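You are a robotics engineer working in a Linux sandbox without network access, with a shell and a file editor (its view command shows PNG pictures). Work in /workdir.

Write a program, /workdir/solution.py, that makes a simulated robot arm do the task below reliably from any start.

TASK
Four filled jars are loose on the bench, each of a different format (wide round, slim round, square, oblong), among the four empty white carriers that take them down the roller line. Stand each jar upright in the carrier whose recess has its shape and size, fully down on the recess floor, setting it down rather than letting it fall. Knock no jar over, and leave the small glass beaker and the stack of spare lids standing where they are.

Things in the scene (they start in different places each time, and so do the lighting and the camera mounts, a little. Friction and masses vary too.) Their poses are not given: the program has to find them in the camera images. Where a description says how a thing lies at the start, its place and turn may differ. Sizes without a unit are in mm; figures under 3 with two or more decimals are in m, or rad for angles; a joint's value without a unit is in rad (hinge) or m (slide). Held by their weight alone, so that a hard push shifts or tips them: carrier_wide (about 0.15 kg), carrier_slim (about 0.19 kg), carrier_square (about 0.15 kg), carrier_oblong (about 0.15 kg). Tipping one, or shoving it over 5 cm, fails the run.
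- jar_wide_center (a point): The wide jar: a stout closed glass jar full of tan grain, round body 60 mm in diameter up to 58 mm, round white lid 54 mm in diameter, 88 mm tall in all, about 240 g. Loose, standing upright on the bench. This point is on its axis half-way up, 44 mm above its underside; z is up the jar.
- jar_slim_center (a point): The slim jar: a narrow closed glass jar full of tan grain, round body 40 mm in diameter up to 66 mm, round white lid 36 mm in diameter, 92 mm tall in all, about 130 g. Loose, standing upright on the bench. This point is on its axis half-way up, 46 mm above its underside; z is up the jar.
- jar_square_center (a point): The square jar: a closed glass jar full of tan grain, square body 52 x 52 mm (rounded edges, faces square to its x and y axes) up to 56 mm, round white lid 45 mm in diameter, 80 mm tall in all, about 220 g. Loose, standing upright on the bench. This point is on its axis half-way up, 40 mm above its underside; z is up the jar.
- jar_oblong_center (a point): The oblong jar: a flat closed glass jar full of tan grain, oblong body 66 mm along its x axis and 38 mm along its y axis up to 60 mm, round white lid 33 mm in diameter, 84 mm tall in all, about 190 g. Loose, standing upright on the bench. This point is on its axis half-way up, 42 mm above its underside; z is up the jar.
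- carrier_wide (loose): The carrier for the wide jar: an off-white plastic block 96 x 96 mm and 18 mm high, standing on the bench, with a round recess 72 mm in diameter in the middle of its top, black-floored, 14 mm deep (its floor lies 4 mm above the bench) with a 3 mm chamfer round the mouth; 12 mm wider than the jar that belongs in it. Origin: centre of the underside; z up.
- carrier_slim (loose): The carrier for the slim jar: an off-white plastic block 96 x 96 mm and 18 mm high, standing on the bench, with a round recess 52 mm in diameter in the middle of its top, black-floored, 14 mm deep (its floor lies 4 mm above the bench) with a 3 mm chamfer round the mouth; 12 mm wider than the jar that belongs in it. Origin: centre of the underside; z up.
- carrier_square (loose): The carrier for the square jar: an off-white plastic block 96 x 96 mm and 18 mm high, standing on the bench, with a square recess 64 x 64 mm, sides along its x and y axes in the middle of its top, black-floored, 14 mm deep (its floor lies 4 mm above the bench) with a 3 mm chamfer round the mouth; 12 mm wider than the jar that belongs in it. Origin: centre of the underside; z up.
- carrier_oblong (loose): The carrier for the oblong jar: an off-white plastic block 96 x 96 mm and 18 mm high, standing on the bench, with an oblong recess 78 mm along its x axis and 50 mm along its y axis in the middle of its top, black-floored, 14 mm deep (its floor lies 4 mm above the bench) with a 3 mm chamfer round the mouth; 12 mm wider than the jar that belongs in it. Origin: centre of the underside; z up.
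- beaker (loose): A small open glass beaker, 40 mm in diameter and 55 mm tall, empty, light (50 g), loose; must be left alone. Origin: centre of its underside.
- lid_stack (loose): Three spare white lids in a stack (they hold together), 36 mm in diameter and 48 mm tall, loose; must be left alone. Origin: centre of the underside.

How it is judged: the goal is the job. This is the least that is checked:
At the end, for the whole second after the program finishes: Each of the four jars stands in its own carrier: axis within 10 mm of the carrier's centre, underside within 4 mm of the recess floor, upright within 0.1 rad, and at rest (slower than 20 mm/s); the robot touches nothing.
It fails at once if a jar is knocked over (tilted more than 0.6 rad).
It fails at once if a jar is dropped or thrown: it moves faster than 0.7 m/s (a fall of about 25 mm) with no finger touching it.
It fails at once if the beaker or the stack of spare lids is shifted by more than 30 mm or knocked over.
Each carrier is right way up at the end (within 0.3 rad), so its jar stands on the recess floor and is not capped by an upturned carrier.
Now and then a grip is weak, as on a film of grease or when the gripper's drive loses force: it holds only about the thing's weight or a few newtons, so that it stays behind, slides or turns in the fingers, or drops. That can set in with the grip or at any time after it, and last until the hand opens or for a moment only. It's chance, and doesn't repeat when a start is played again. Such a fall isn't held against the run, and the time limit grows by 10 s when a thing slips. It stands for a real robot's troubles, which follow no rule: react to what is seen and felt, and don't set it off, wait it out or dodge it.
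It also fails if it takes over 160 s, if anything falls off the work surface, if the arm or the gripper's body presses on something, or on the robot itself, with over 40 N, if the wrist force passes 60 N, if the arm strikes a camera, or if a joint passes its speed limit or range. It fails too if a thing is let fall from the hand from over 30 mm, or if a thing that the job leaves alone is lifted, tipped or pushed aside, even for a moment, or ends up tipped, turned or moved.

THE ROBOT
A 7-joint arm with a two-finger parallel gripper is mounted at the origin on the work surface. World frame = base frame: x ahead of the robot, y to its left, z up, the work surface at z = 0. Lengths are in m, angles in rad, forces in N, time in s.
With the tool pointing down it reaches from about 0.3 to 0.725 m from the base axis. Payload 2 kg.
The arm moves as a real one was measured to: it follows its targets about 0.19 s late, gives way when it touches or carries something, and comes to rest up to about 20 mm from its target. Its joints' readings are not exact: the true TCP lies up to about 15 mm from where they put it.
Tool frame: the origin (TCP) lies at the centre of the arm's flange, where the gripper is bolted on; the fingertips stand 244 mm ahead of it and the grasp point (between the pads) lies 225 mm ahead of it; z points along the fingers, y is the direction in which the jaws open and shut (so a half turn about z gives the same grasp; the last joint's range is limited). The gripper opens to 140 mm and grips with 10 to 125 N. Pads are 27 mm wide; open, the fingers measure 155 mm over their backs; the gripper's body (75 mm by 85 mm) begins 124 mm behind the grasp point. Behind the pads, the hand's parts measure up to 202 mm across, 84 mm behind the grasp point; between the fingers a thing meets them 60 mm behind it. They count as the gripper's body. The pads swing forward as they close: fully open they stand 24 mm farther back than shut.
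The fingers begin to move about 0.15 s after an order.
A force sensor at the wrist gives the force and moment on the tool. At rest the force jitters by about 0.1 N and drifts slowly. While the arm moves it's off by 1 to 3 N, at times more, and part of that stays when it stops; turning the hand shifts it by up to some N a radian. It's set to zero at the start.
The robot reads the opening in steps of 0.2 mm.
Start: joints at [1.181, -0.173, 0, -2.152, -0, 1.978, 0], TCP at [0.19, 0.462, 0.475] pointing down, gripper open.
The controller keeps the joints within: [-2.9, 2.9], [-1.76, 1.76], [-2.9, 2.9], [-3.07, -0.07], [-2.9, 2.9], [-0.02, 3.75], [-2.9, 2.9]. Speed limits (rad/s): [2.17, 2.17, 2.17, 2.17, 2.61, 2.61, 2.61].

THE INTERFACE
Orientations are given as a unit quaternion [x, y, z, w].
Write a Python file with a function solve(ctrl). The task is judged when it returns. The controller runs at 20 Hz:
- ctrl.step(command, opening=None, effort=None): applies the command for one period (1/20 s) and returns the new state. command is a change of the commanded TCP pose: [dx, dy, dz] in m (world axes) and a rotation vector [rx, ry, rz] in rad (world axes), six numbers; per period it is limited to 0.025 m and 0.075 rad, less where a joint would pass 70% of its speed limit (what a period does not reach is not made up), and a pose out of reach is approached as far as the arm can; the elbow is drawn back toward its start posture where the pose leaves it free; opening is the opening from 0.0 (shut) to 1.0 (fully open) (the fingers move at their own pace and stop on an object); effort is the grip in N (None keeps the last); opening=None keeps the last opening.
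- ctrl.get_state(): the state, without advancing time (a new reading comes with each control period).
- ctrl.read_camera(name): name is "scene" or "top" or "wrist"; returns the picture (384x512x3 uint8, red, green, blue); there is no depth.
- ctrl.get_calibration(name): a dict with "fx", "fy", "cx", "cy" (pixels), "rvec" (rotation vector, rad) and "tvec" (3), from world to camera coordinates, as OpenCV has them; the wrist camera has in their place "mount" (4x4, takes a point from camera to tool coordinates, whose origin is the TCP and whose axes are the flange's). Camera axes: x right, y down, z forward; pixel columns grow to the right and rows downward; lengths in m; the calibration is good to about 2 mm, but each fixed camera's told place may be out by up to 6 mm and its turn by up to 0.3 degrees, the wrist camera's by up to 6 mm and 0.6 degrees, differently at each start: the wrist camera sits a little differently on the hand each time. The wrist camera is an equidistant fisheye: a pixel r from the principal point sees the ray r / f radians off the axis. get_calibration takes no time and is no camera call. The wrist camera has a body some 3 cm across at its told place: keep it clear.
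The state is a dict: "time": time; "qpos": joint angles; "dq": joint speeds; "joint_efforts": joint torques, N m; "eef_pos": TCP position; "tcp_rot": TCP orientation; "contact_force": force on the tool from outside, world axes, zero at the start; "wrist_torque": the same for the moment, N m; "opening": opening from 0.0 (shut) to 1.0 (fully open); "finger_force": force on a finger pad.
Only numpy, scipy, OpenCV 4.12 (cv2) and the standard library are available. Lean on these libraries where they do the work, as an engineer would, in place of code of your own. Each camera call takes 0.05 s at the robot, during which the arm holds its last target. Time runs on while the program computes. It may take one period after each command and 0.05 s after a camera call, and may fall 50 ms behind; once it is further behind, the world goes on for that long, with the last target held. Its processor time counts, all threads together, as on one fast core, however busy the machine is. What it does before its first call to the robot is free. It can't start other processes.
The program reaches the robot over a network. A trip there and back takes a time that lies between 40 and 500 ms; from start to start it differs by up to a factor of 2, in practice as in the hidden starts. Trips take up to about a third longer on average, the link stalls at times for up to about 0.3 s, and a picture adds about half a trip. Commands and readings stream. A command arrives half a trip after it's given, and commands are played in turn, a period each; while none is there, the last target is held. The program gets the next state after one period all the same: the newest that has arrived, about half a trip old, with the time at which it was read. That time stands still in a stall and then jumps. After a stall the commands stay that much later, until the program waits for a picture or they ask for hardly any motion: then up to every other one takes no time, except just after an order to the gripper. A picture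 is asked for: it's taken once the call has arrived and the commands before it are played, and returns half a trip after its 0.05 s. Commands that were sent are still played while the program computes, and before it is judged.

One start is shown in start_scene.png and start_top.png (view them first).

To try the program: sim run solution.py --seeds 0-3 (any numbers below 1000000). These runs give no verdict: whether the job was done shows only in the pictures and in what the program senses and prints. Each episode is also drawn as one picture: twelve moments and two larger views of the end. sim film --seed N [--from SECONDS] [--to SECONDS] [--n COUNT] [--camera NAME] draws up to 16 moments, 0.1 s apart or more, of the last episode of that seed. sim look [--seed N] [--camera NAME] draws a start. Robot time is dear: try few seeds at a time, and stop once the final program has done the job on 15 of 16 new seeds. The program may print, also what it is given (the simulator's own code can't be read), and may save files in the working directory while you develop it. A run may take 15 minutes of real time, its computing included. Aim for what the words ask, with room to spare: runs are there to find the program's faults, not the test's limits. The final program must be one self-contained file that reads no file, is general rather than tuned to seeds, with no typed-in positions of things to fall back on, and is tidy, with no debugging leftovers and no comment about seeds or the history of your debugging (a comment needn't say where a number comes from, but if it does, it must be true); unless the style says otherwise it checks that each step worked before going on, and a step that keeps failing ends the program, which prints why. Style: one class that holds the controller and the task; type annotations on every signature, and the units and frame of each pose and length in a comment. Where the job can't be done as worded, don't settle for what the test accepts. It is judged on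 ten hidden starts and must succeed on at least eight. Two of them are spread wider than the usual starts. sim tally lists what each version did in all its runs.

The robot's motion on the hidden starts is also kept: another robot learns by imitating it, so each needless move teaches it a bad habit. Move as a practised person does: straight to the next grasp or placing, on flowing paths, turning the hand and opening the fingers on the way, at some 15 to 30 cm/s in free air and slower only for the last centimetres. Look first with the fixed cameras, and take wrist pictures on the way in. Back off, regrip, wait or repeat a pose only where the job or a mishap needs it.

View /workdir/start_scene.png

View /workdir/start_top.png

```bash
cd /workdir; ls -la; sim --help; sim run --help; sim look --help; sim film --help; nproc; python3 -V
```

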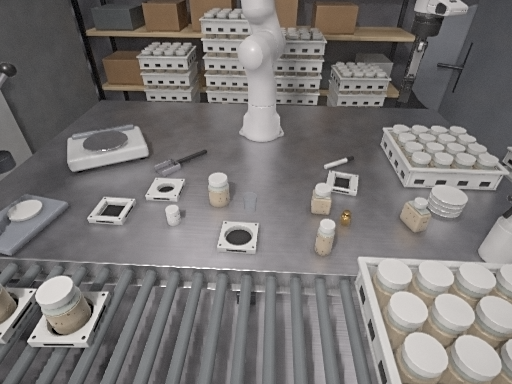

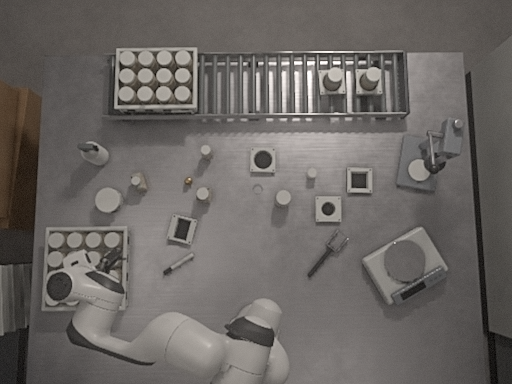

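```text
total 552
drwxr-xr-x  3 agent agent   4096 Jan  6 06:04 .
drwxr-xr-x 23 root  root    4096 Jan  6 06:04 ..
drwxr-xr-x  2 agent agent   4096 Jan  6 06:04 pics
-rw-r--r--  1 agent agent 284267 Jan  1  1970 start_scene.png
-rw-r--r--  1 agent agent 265104 Jan  1  1970 start_top.png
usage: sim [-h] {run,look,film,tally} ...

positional arguments:
  {run,look,film,tally}

options:
  -h, --help            show this help message and exit
usage: sim run [-h] [--seeds SEEDS] [--film] program

positional arguments:
  program

options:
  -h, --help     show this help message and exit
  --seeds SEEDS
  --film
usage: sim look [-h] [--seed SEED] [--camera CAMERA]

options:
  -h, --help       show this help message and exit
  --seed SEED
  --camera CAMERA
usage: sim film [-h] [--seed SEED] [--from START] [--to STOP] [--n N]
                [--camera CAMERA]

options:
  -h, --help       show this help message and exit
  --seed SEED
  --from START
  --to STOP
  --n N
  --camera CAMERA
4
Python 3.13.15
```

```bash
cd /workdir; for s in 0 1 2 3; do sim look --seed $s; done; sim look --seed 0 --camera wrist; ls -la pics; sim tally; python3 -c "import cv2,scipy,numpy;print(cv2.__version__,scipy.__version__,numpy.__version__)"; pip list 2>/dev/null
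```

```text
picture: /workdir/pics/look_1.png
picture: /workdir/pics/look_2.png
picture: /workdir/pics/look_3.png
picture: /workdir/pics/look_4.png
picture: /workdir/pics/look_5.png
total 1468
drwxr-xr-x 2 agent agent   4096 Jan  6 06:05 .
drwxr-xr-x 3 agent agent   4096 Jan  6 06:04 ..
-rw-r--r-- 1 agent agent 290261 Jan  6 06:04 look_1.png
-rw-r--r-- 1 agent agent 290955 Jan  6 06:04 look_2.png
-rw-r--r-- 1 agent agent 291083 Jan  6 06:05 look_3.png
-rw-r--r-- 1 agent agent 292269 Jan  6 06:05 look_4.png
-rw-r--r-- 1 agent agent 317887 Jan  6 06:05 look_5.png
no runs yet
4.12.0 1.16.1 2.3.5
```

View /workdir/pics/look_1.png

View /workdir/pics/look_5.png

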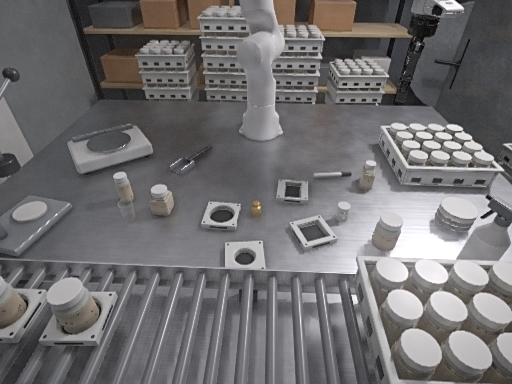

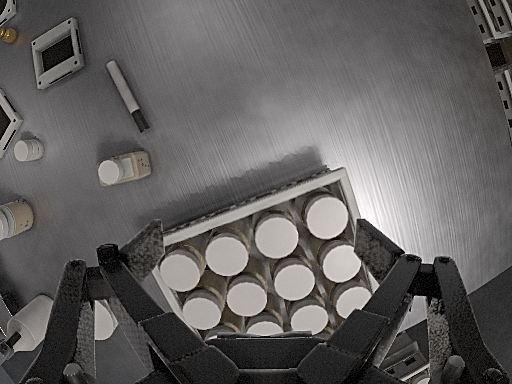

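```bash
cd /workdir; mkdir -p data dev; cat > dev/probe.py <<'E'
import numpy as np, cv2, pickle, time, os
def solve(ctrl):
    d={'cal':{n:ctrl.get_calibration(n) for n in ('scene','top','wrist')}}
    d['state']=ctrl.get_state()
    for n in ('scene','top','wrist'):
        d[n]=ctrl.read_camera(n); print(n, ctrl.get_state()['time'])
    d['top2']=ctrl.read_camera('top')
    print(d['cal'],d['state'])
    k=len([f for f in os.listdir('/workdir/data') if f.startswith('probe')])
    pickle.dump(d,open(f'/workdir/data/probe{k}_{os.getpid()}.pkl','wb'))
E
time sim run dev/probe.py --seeds 0-1; ls data pics
```

```text
seed 0: ran (2.18 s)
  peaks (forces smoothed over 0.04 s; joint_speed as a share of its limit): {'wrist_N': 0.03, 'joint_speed': 0.0}
  printed:
    scene 0.1667
    top 0.3833
    wrist 0.5917
    {'scene': {'fx': 307.61812710889745, 'fy': 307.61812710889745, 'cx': 254.5922887292335, 'cy': 194.28986888258925, 'rvec': array([ 1.64143621,  1.72292207, -0.83383793]), 'tvec': array([ 0.02278669, -0.25454638,  1.3151194 ])}, 'top': {'fx': 456.3025567547422, 'fy': 456.3025567547422, 'cx': 254.87590174781107, 'cy': 188.9535604367627, 'rvec': array([ 2.14586349, -2.16156058,  0.14335046]), 'tvec': array([-0.01219873,  0.49767337,  1.70052765])}, 'wrist': {'fx': 297.3186396354542, 'fy': 297.3186396354542, 'cx': 256.9587551286875, 'cy': 194.92162313285837, 'mount': array([[ 1.21887786e-03,  9.78074648e-01,  2.08251043e-01,
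            -6.89190106e-02],
           [-9.99999257e-01,  1.18640399e-03,  2.80840288e-04,
            -6.74132566e-05],
           [ 2.76128974e-05, -2.08251230e-01,  9.78075367e-01,
             1.91862537e-02],
           [ 0.00000000e+00,  0.00000000e+00,  0.00000000e+00,
             1.00000000e+00]])}} {'time': 0.0, 'qpos': array([ 1.18099218e+00, -1.70565342e-01,  1.47609558e-05, -2.15258260e+00,
           -3.07115056e-07,  1.97839736e+00,  1.44698346e-05]), 'dq': array([-3.65848639e-03, -1.46518522e-03, -3.16395048e-03, -2.35875830e-05,
            1.72765835e-03,  5.72578106e-03,  4.67622381e-04]), 'joint_efforts': array([-1.99590711e-02, -2.62535457e+01, -1.82059559e-01,  2.41953279e+01,
            6.47838503e-01,  2.63093458e+00, -2.74538646e-02]), 'eef_pos': array([0.19008865, 0.46271872, 0.47326058]), 'tcp_rot': array([ 0.83066316,  0.55677234, -0.00150267,  0.00100891]), 'contact_force': array([0., 0., 0.]), 'wrist_torque': array([-0.00152784, -0.00098826, -0.00229811]), 'finger_force': 0.0, 'opening': 0.9999428571428571}
seed 1: ran (2.14 s)
  peaks (forces smoothed over 0.04 s; joint_speed as a share of its limit): {'wrist_N': 0.03, 'joint_speed': 0.0}
  printed:
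    scene 0.1583
    top 0.3667
    wrist 0.5833
    {'scene': {'fx': 307.61812710889745, 'fy': 307.61812710889745, 'cx': 254.5922887292335, 'cy': 194.28986888258925, 'rvec': array([ 1.65146067,  1.66271478, -0.8353299 ]), 'tvec': array([-0.00314948, -0.24679841,  1.30284155])}, 'top': {'fx': 456.3025567547422, 'fy': 456.3025567547422, 'cx': 254.87590174781107, 'cy': 188.9535604367627, 'rvec': array([ 2.12726738, -2.17157989,  0.14440742]), 'tvec': array([0.0090711 , 0.49035719, 1.7221658 ])}, 'wrist': {'fx': 297.3186396354542, 'fy': 297.3186396354542, 'cx': 256.9587551286875, 'cy': 194.92162313285837, 'mount': array([[ 1.21887786e-03,  9.78074648e-01,  2.08251043e-01,
            -6.89184518e-02],
           [-9.99999257e-01,  1.18640399e-03,  2.80840288e-04,
            -7.26189501e-05],
           [ 2.76128974e-05, -2.08251230e-01,  9.78075367e-01,
             1.91857214e-02],
           [ 0.00000000e+00,  0.00000000e+00,  0.00000000e+00,
             1.00000000e+00]])}} {'time': 0.0, 'qpos': array([ 1.18100148e+00, -1.70556820e-01,  1.79245074e-06, -2.15259186e+00,
            2.31978339e-06,  1.97842196e+00, -3.91063441e-06]), 'dq': array([-0.00313126, -0.00012622,  0.00371474,  0.00309546,  0.00218023,
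            0.00298906,  0.00150056]), 'joint_efforts': array([-1.70460082e-02, -2.62318697e+01, -1.71639137e-01,  2.42211307e+01,
            6.67147168e-01,  2.63925967e+00, -2.77932517e-02]), 'eef_pos': array([0.1900912 , 0.46271996, 0.4732541 ]), 'tcp_rot': array([ 0.8306593 ,  0.5567781 , -0.00150113,  0.00100508]), 'contact_force': array([0., 0., 0.]), 'wrist_torque': array([ 0.0022678 , -0.00518863,  0.00153511]), 'finger_force': 0.0, 'opening': 0.9999428571428571}
2 run
data:
probe0_1115.pkl
probe1_1114.pkl

pics:
look_1.png
look_2.png
look_3.png
look_4.png
look_5.png

real	0m10.479s
user	0m0.048s
sys	0m0.009s
```

```bash
cd /workdir; cat > dev/v1.py <<'E'
import pickle,glob,cv2,numpy as np
from scipy.spatial.transform import Rotation as R
for i,f in enumerate(sorted(glob.glob('data/probe*'))):
    d=pickle.load(open(f,'rb'))
    for n in('scene','top'):
        c=d['cal'][n];Rm=R.from_rotvec(c['rvec']).as_matrix();print(n,-Rm.T@c['tvec'],Rm[2])
    print(np.std(d['top'].astype(float)-d['top2']))
    a=cv2.resize(d['top'][100:290,60:460,::-1],None,fx=4,fy=4,interpolation=cv2.INTER_CUBIC)
    b=cv2.resize(d['scene'][130:290,60:460,::-1],None,fx=4,fy=4,interpolation=cv2.INTER_CUBIC)
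    cv2.imwrite(f'pics/v{i}.png',np.vstack([a,b]))
E
python3 dev/v1.py
```

View /workdir/pics/v0.png

View /workdir/pics/v1.png

```text
scene [1.19316155 0.02715809 0.60867074] [-0.78751707 -0.03156995 -0.61548371]
top [ 0.26974998 -0.01308093  1.75119551] [ 0.13143173 -0.00158342 -0.99132396]
3.0376856413405187
scene [1.19636344 0.00348785 0.57185473] [-0.80620964  0.00113569 -0.59162887]
top [ 0.25135509 -0.00282705  1.77290725] [ 0.13617527  0.00101845 -0.99068424]
3.1438917267691475
```

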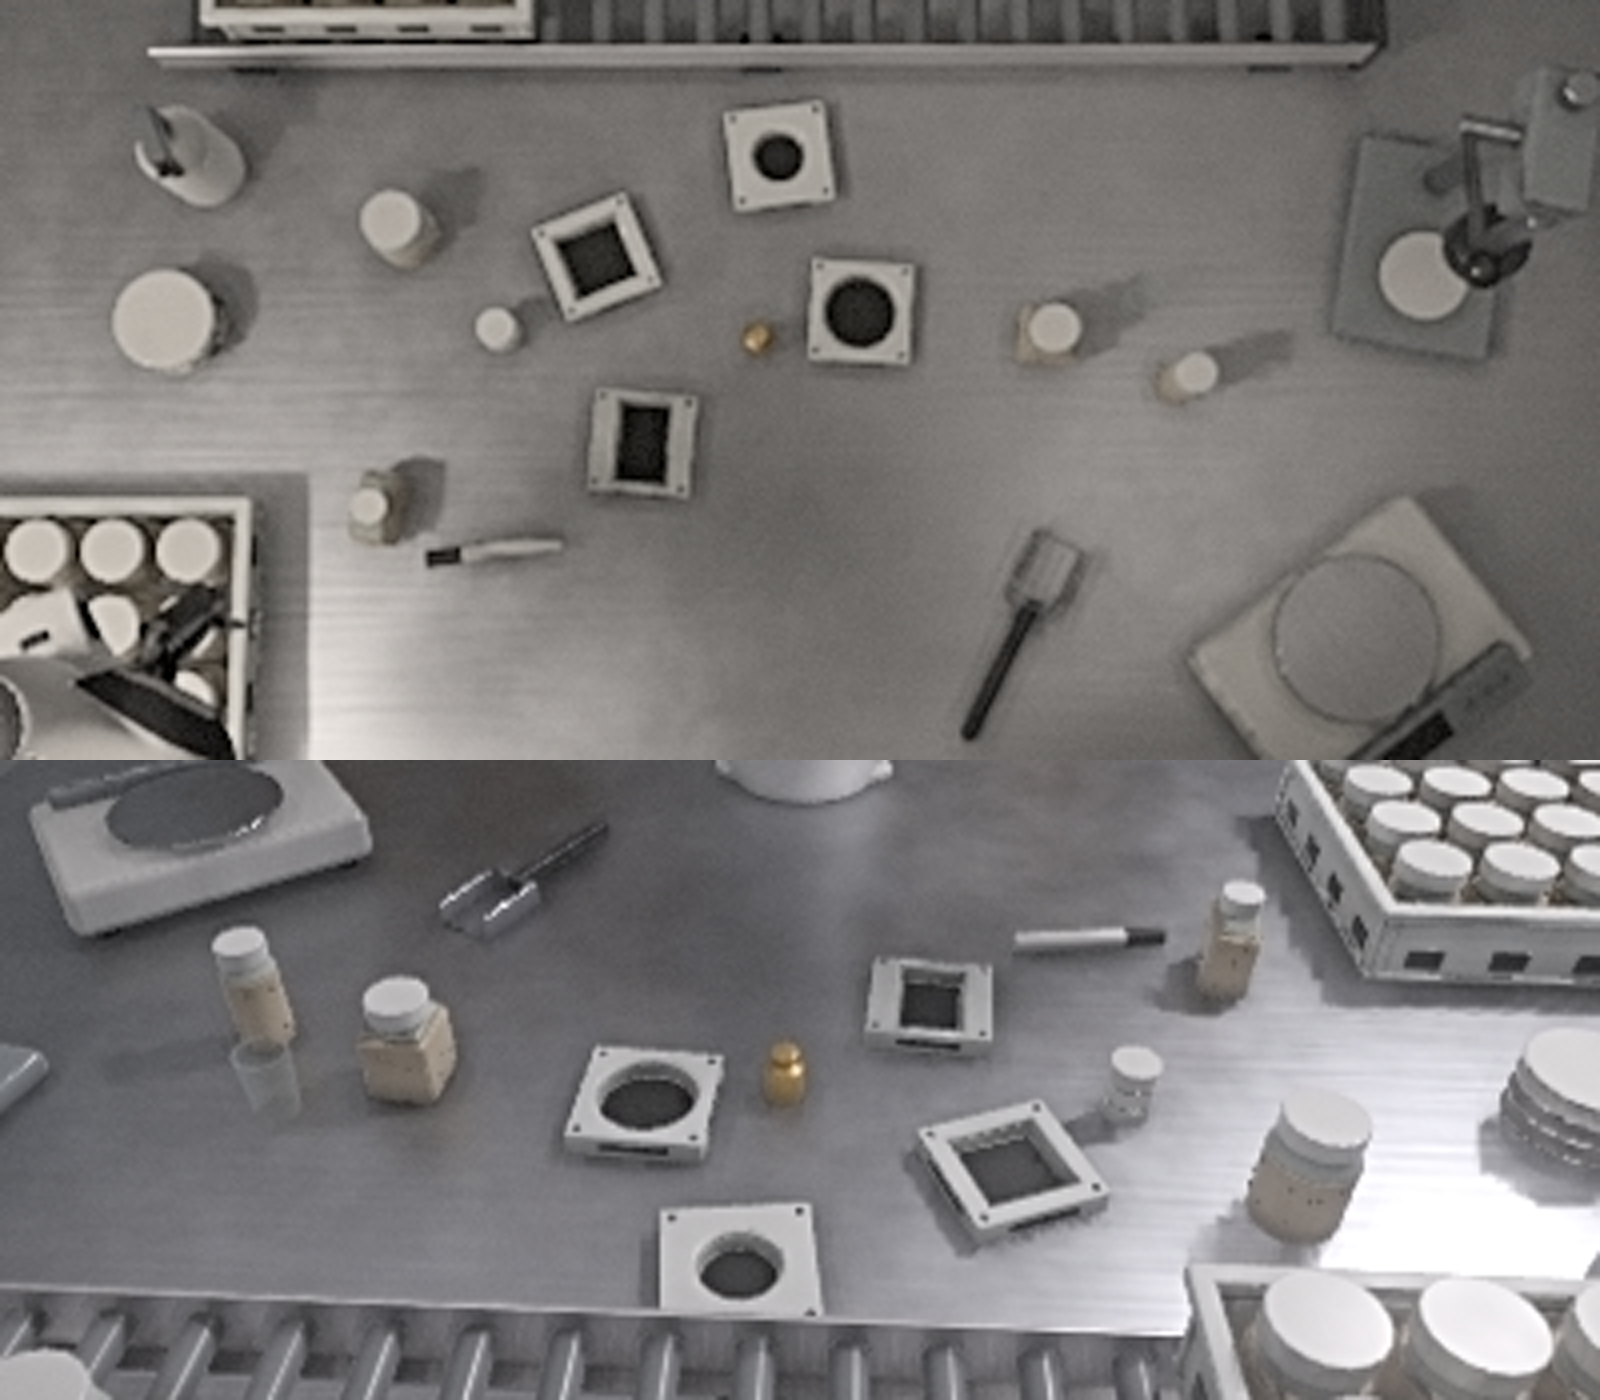

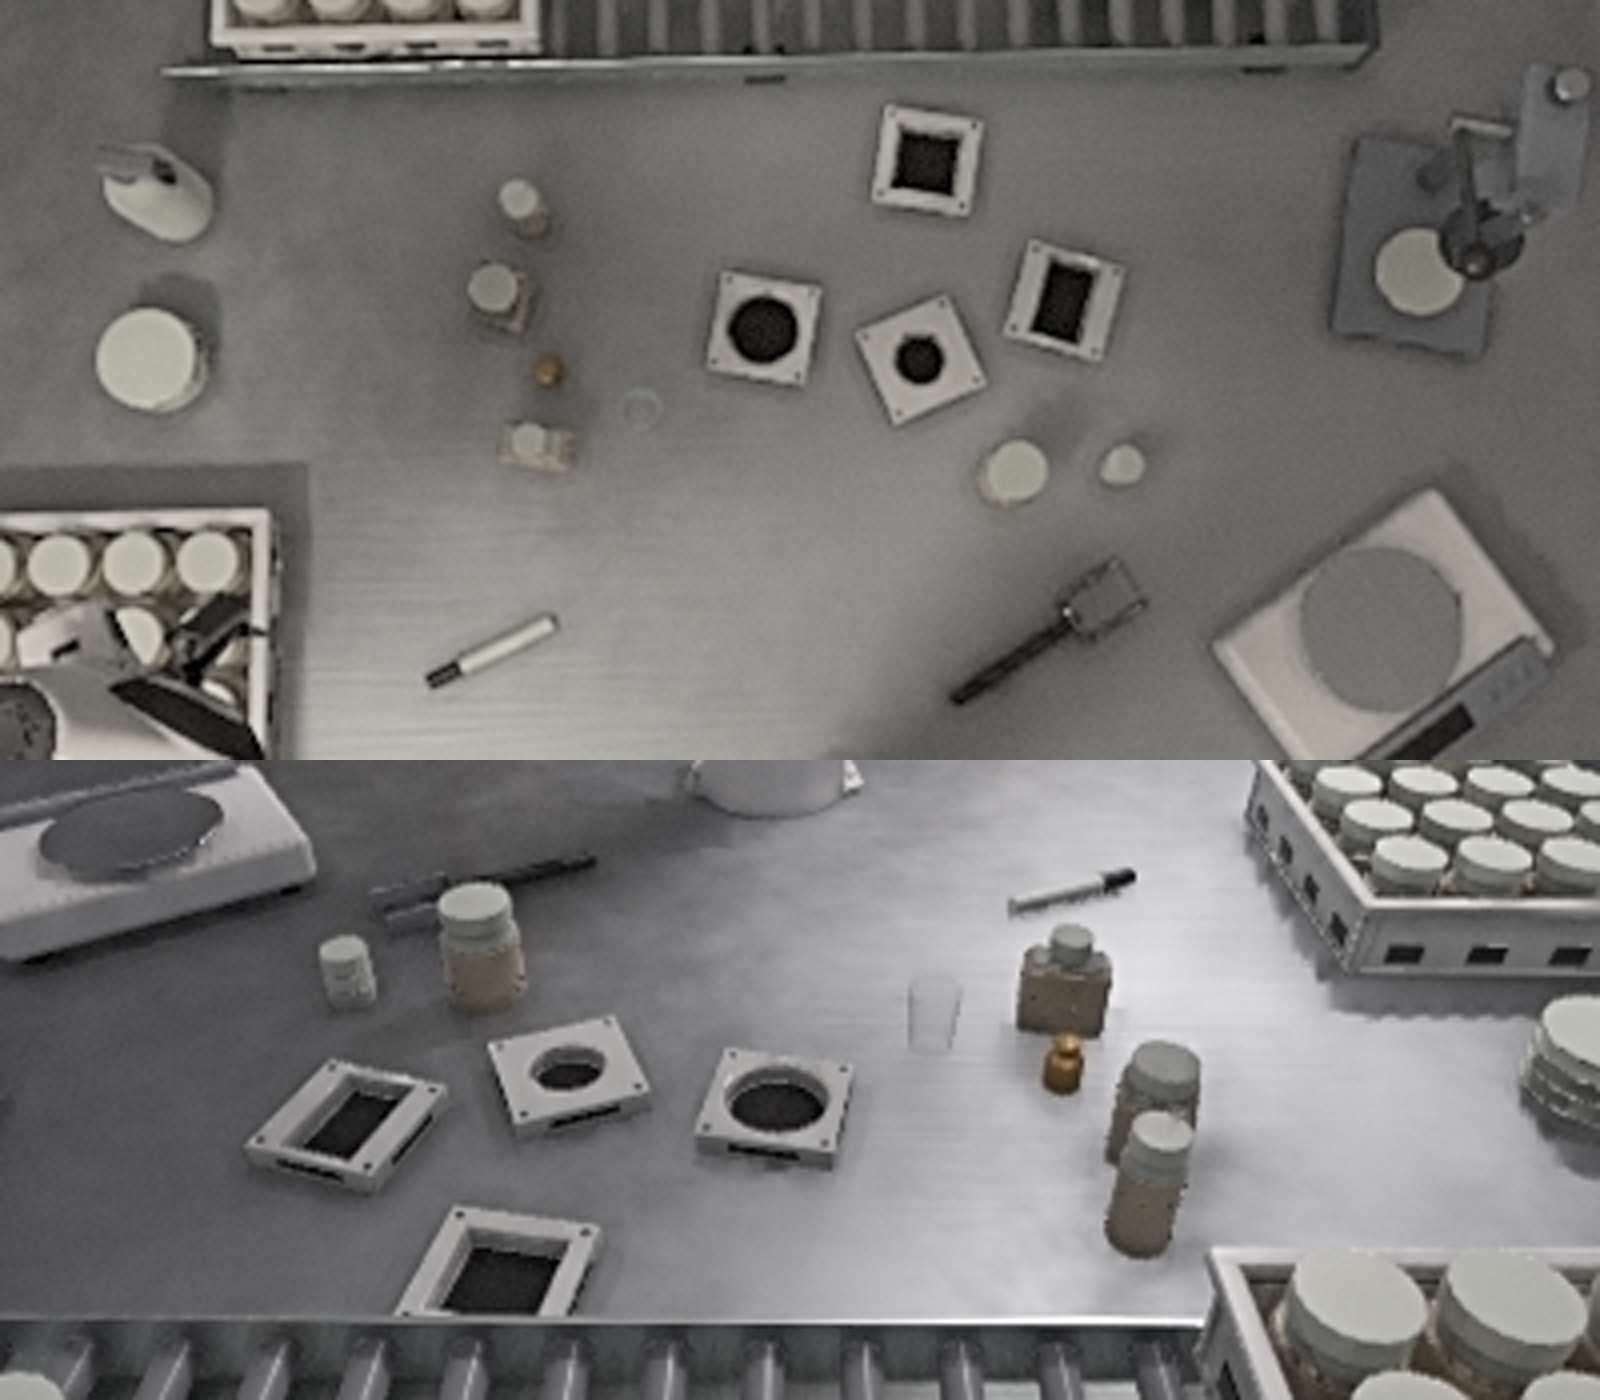

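```bash
cd /workdir; mkdir -p looks; time (for s in $(seq 0 23); do for c in top scene; do f=$(sim look --seed $s --camera $c | awk '{print $2}'); mv $f looks/${c}_$s.png; done; done)
python3 - <<'E'
import cv2,numpy as np
for c,(a,b) in (('top',(95,290)),('scene',(120,315))):
    ims=[cv2.imread(f'looks/{c}_{s}.png')[a:b] for s in range(24)]
    cv2.imwrite(f'pics/m_{c}.png',np.vstack([np.hstack(ims[i:i+3]) for i in range(0,24,3)]))
E
```

View /workdir/pics/m_top.png

View /workdir/pics/m_scene.png

```text

real	2m8.042s
user	0m1.823s
sys	0m0.826s
```

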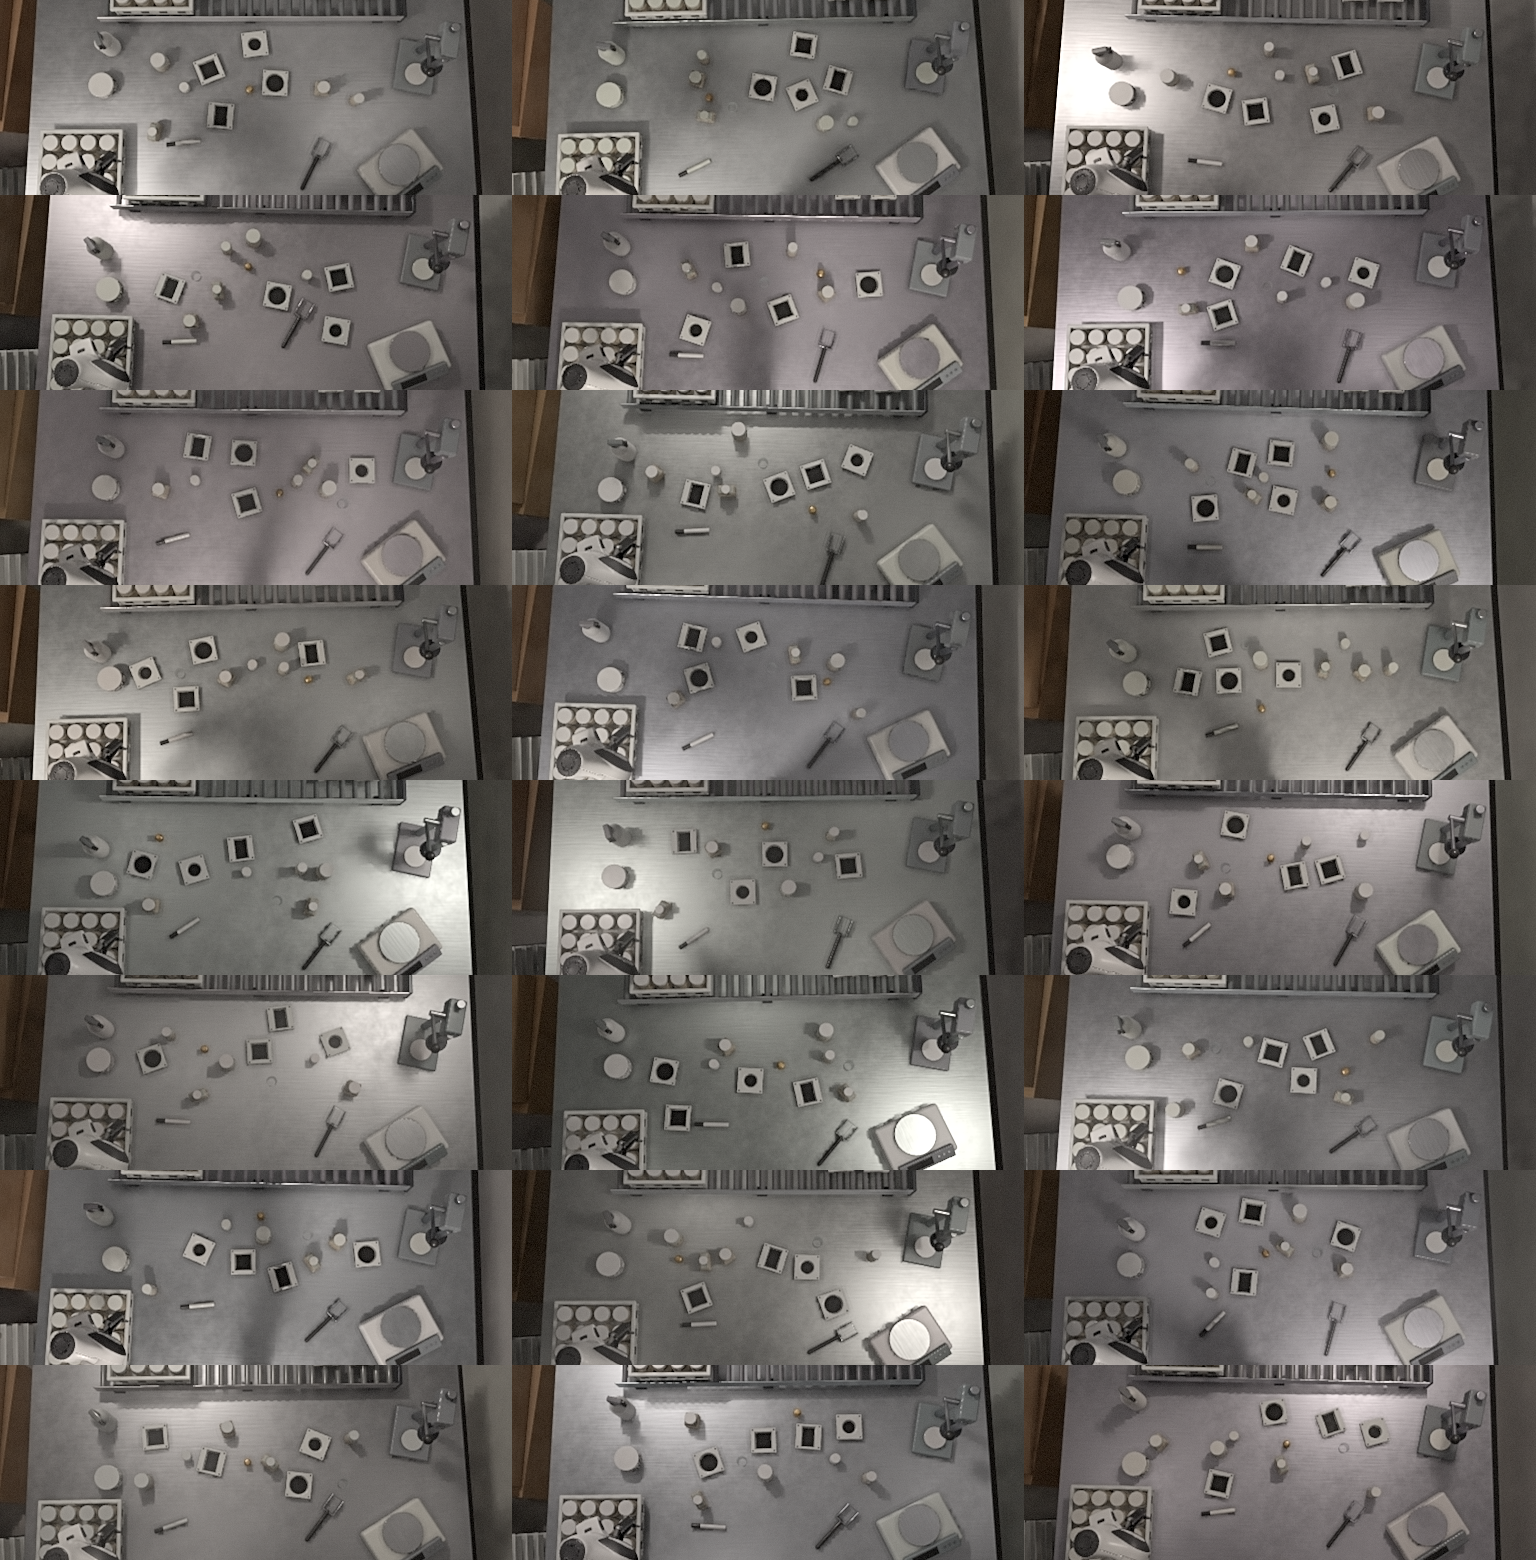

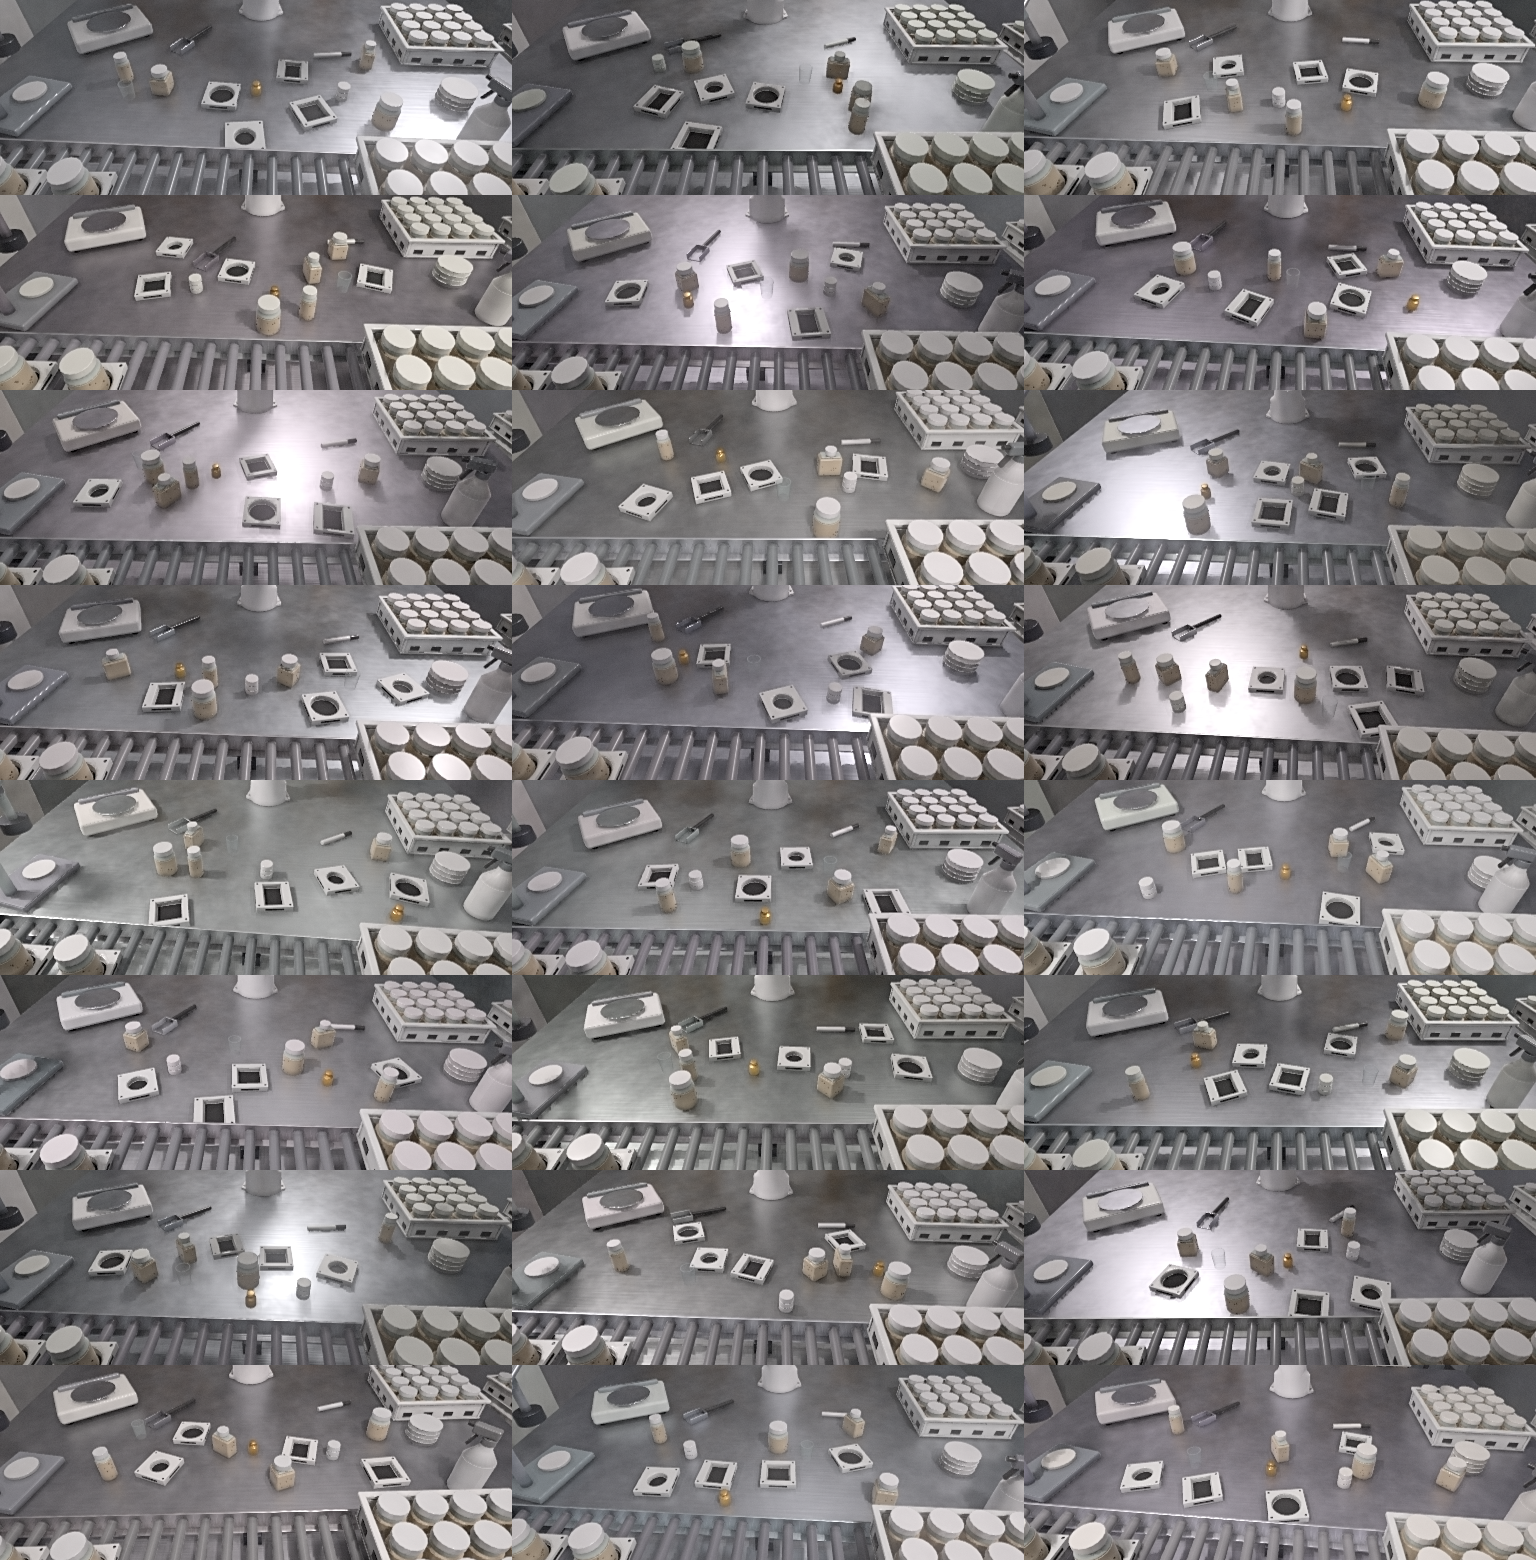

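```bash
cd /workdir; cat > dev/click.py <<'E'
import pickle,glob,numpy as np
from scipy.spatial.transform import Rotation as R
d=pickle.load(open(sorted(glob.glob('data/probe*'))[0],'rb'))
def bp(n,u,v,z):
    c=d['cal'][n];Rm=R.from_rotvec(c['rvec']).as_matrix();o=-Rm.T@c['tvec']
    r=Rm.T@[(u-c['cx'])/c['fx'],(v-c['cy'])/c['fy'],1];return (o+r*(z-o[2])/r[2]).round(4)
for nm,t,s,z in [('wide',(390,221),(1326,1124),.088),('slim',(1195,372),(240,942),.092),('sq',(1055,327),(396,997),.08),('obl',(368,506),(1243,893),.084),('cw',(861,311),(646,1092),.018),('cs',(779,156),(740,1258),.018),('csq',(596,257),(1012,1163),.018),('co',(643,443),(930,998),.018)]:
    print(nm,bp('top',(t[0]+.5)/4+59.5,(t[1]+.5)/4+99.5,z),bp('scene',(s[0]+.5)/4+59.5,(s[1]-759.5)/4+129.5,z))
E
python3 dev/click.py
```

```text
wide [0.6205 0.3463 0.088 ] [0.6151 0.3446 0.088 ]
slim [ 0.4734 -0.3949  0.092 ] [ 0.4617 -0.4012  0.092 ]
sq [ 0.5178 -0.2696  0.08  ] [ 0.5064 -0.2739  0.08  ]
obl [0.3568 0.3617 0.084 ] [0.3386 0.3632 0.084 ]
cw [ 0.5439 -0.0931  0.018 ] [ 0.5288 -0.096   0.018 ]
cs [ 0.697  -0.0153  0.018 ] [ 0.6812 -0.017   0.018 ]
csq [0.5985 0.1619 0.018 ] [0.5881 0.1615 0.018 ]
co [0.4182 0.1161 0.018 ] [0.4042 0.1153 0.018 ]
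```

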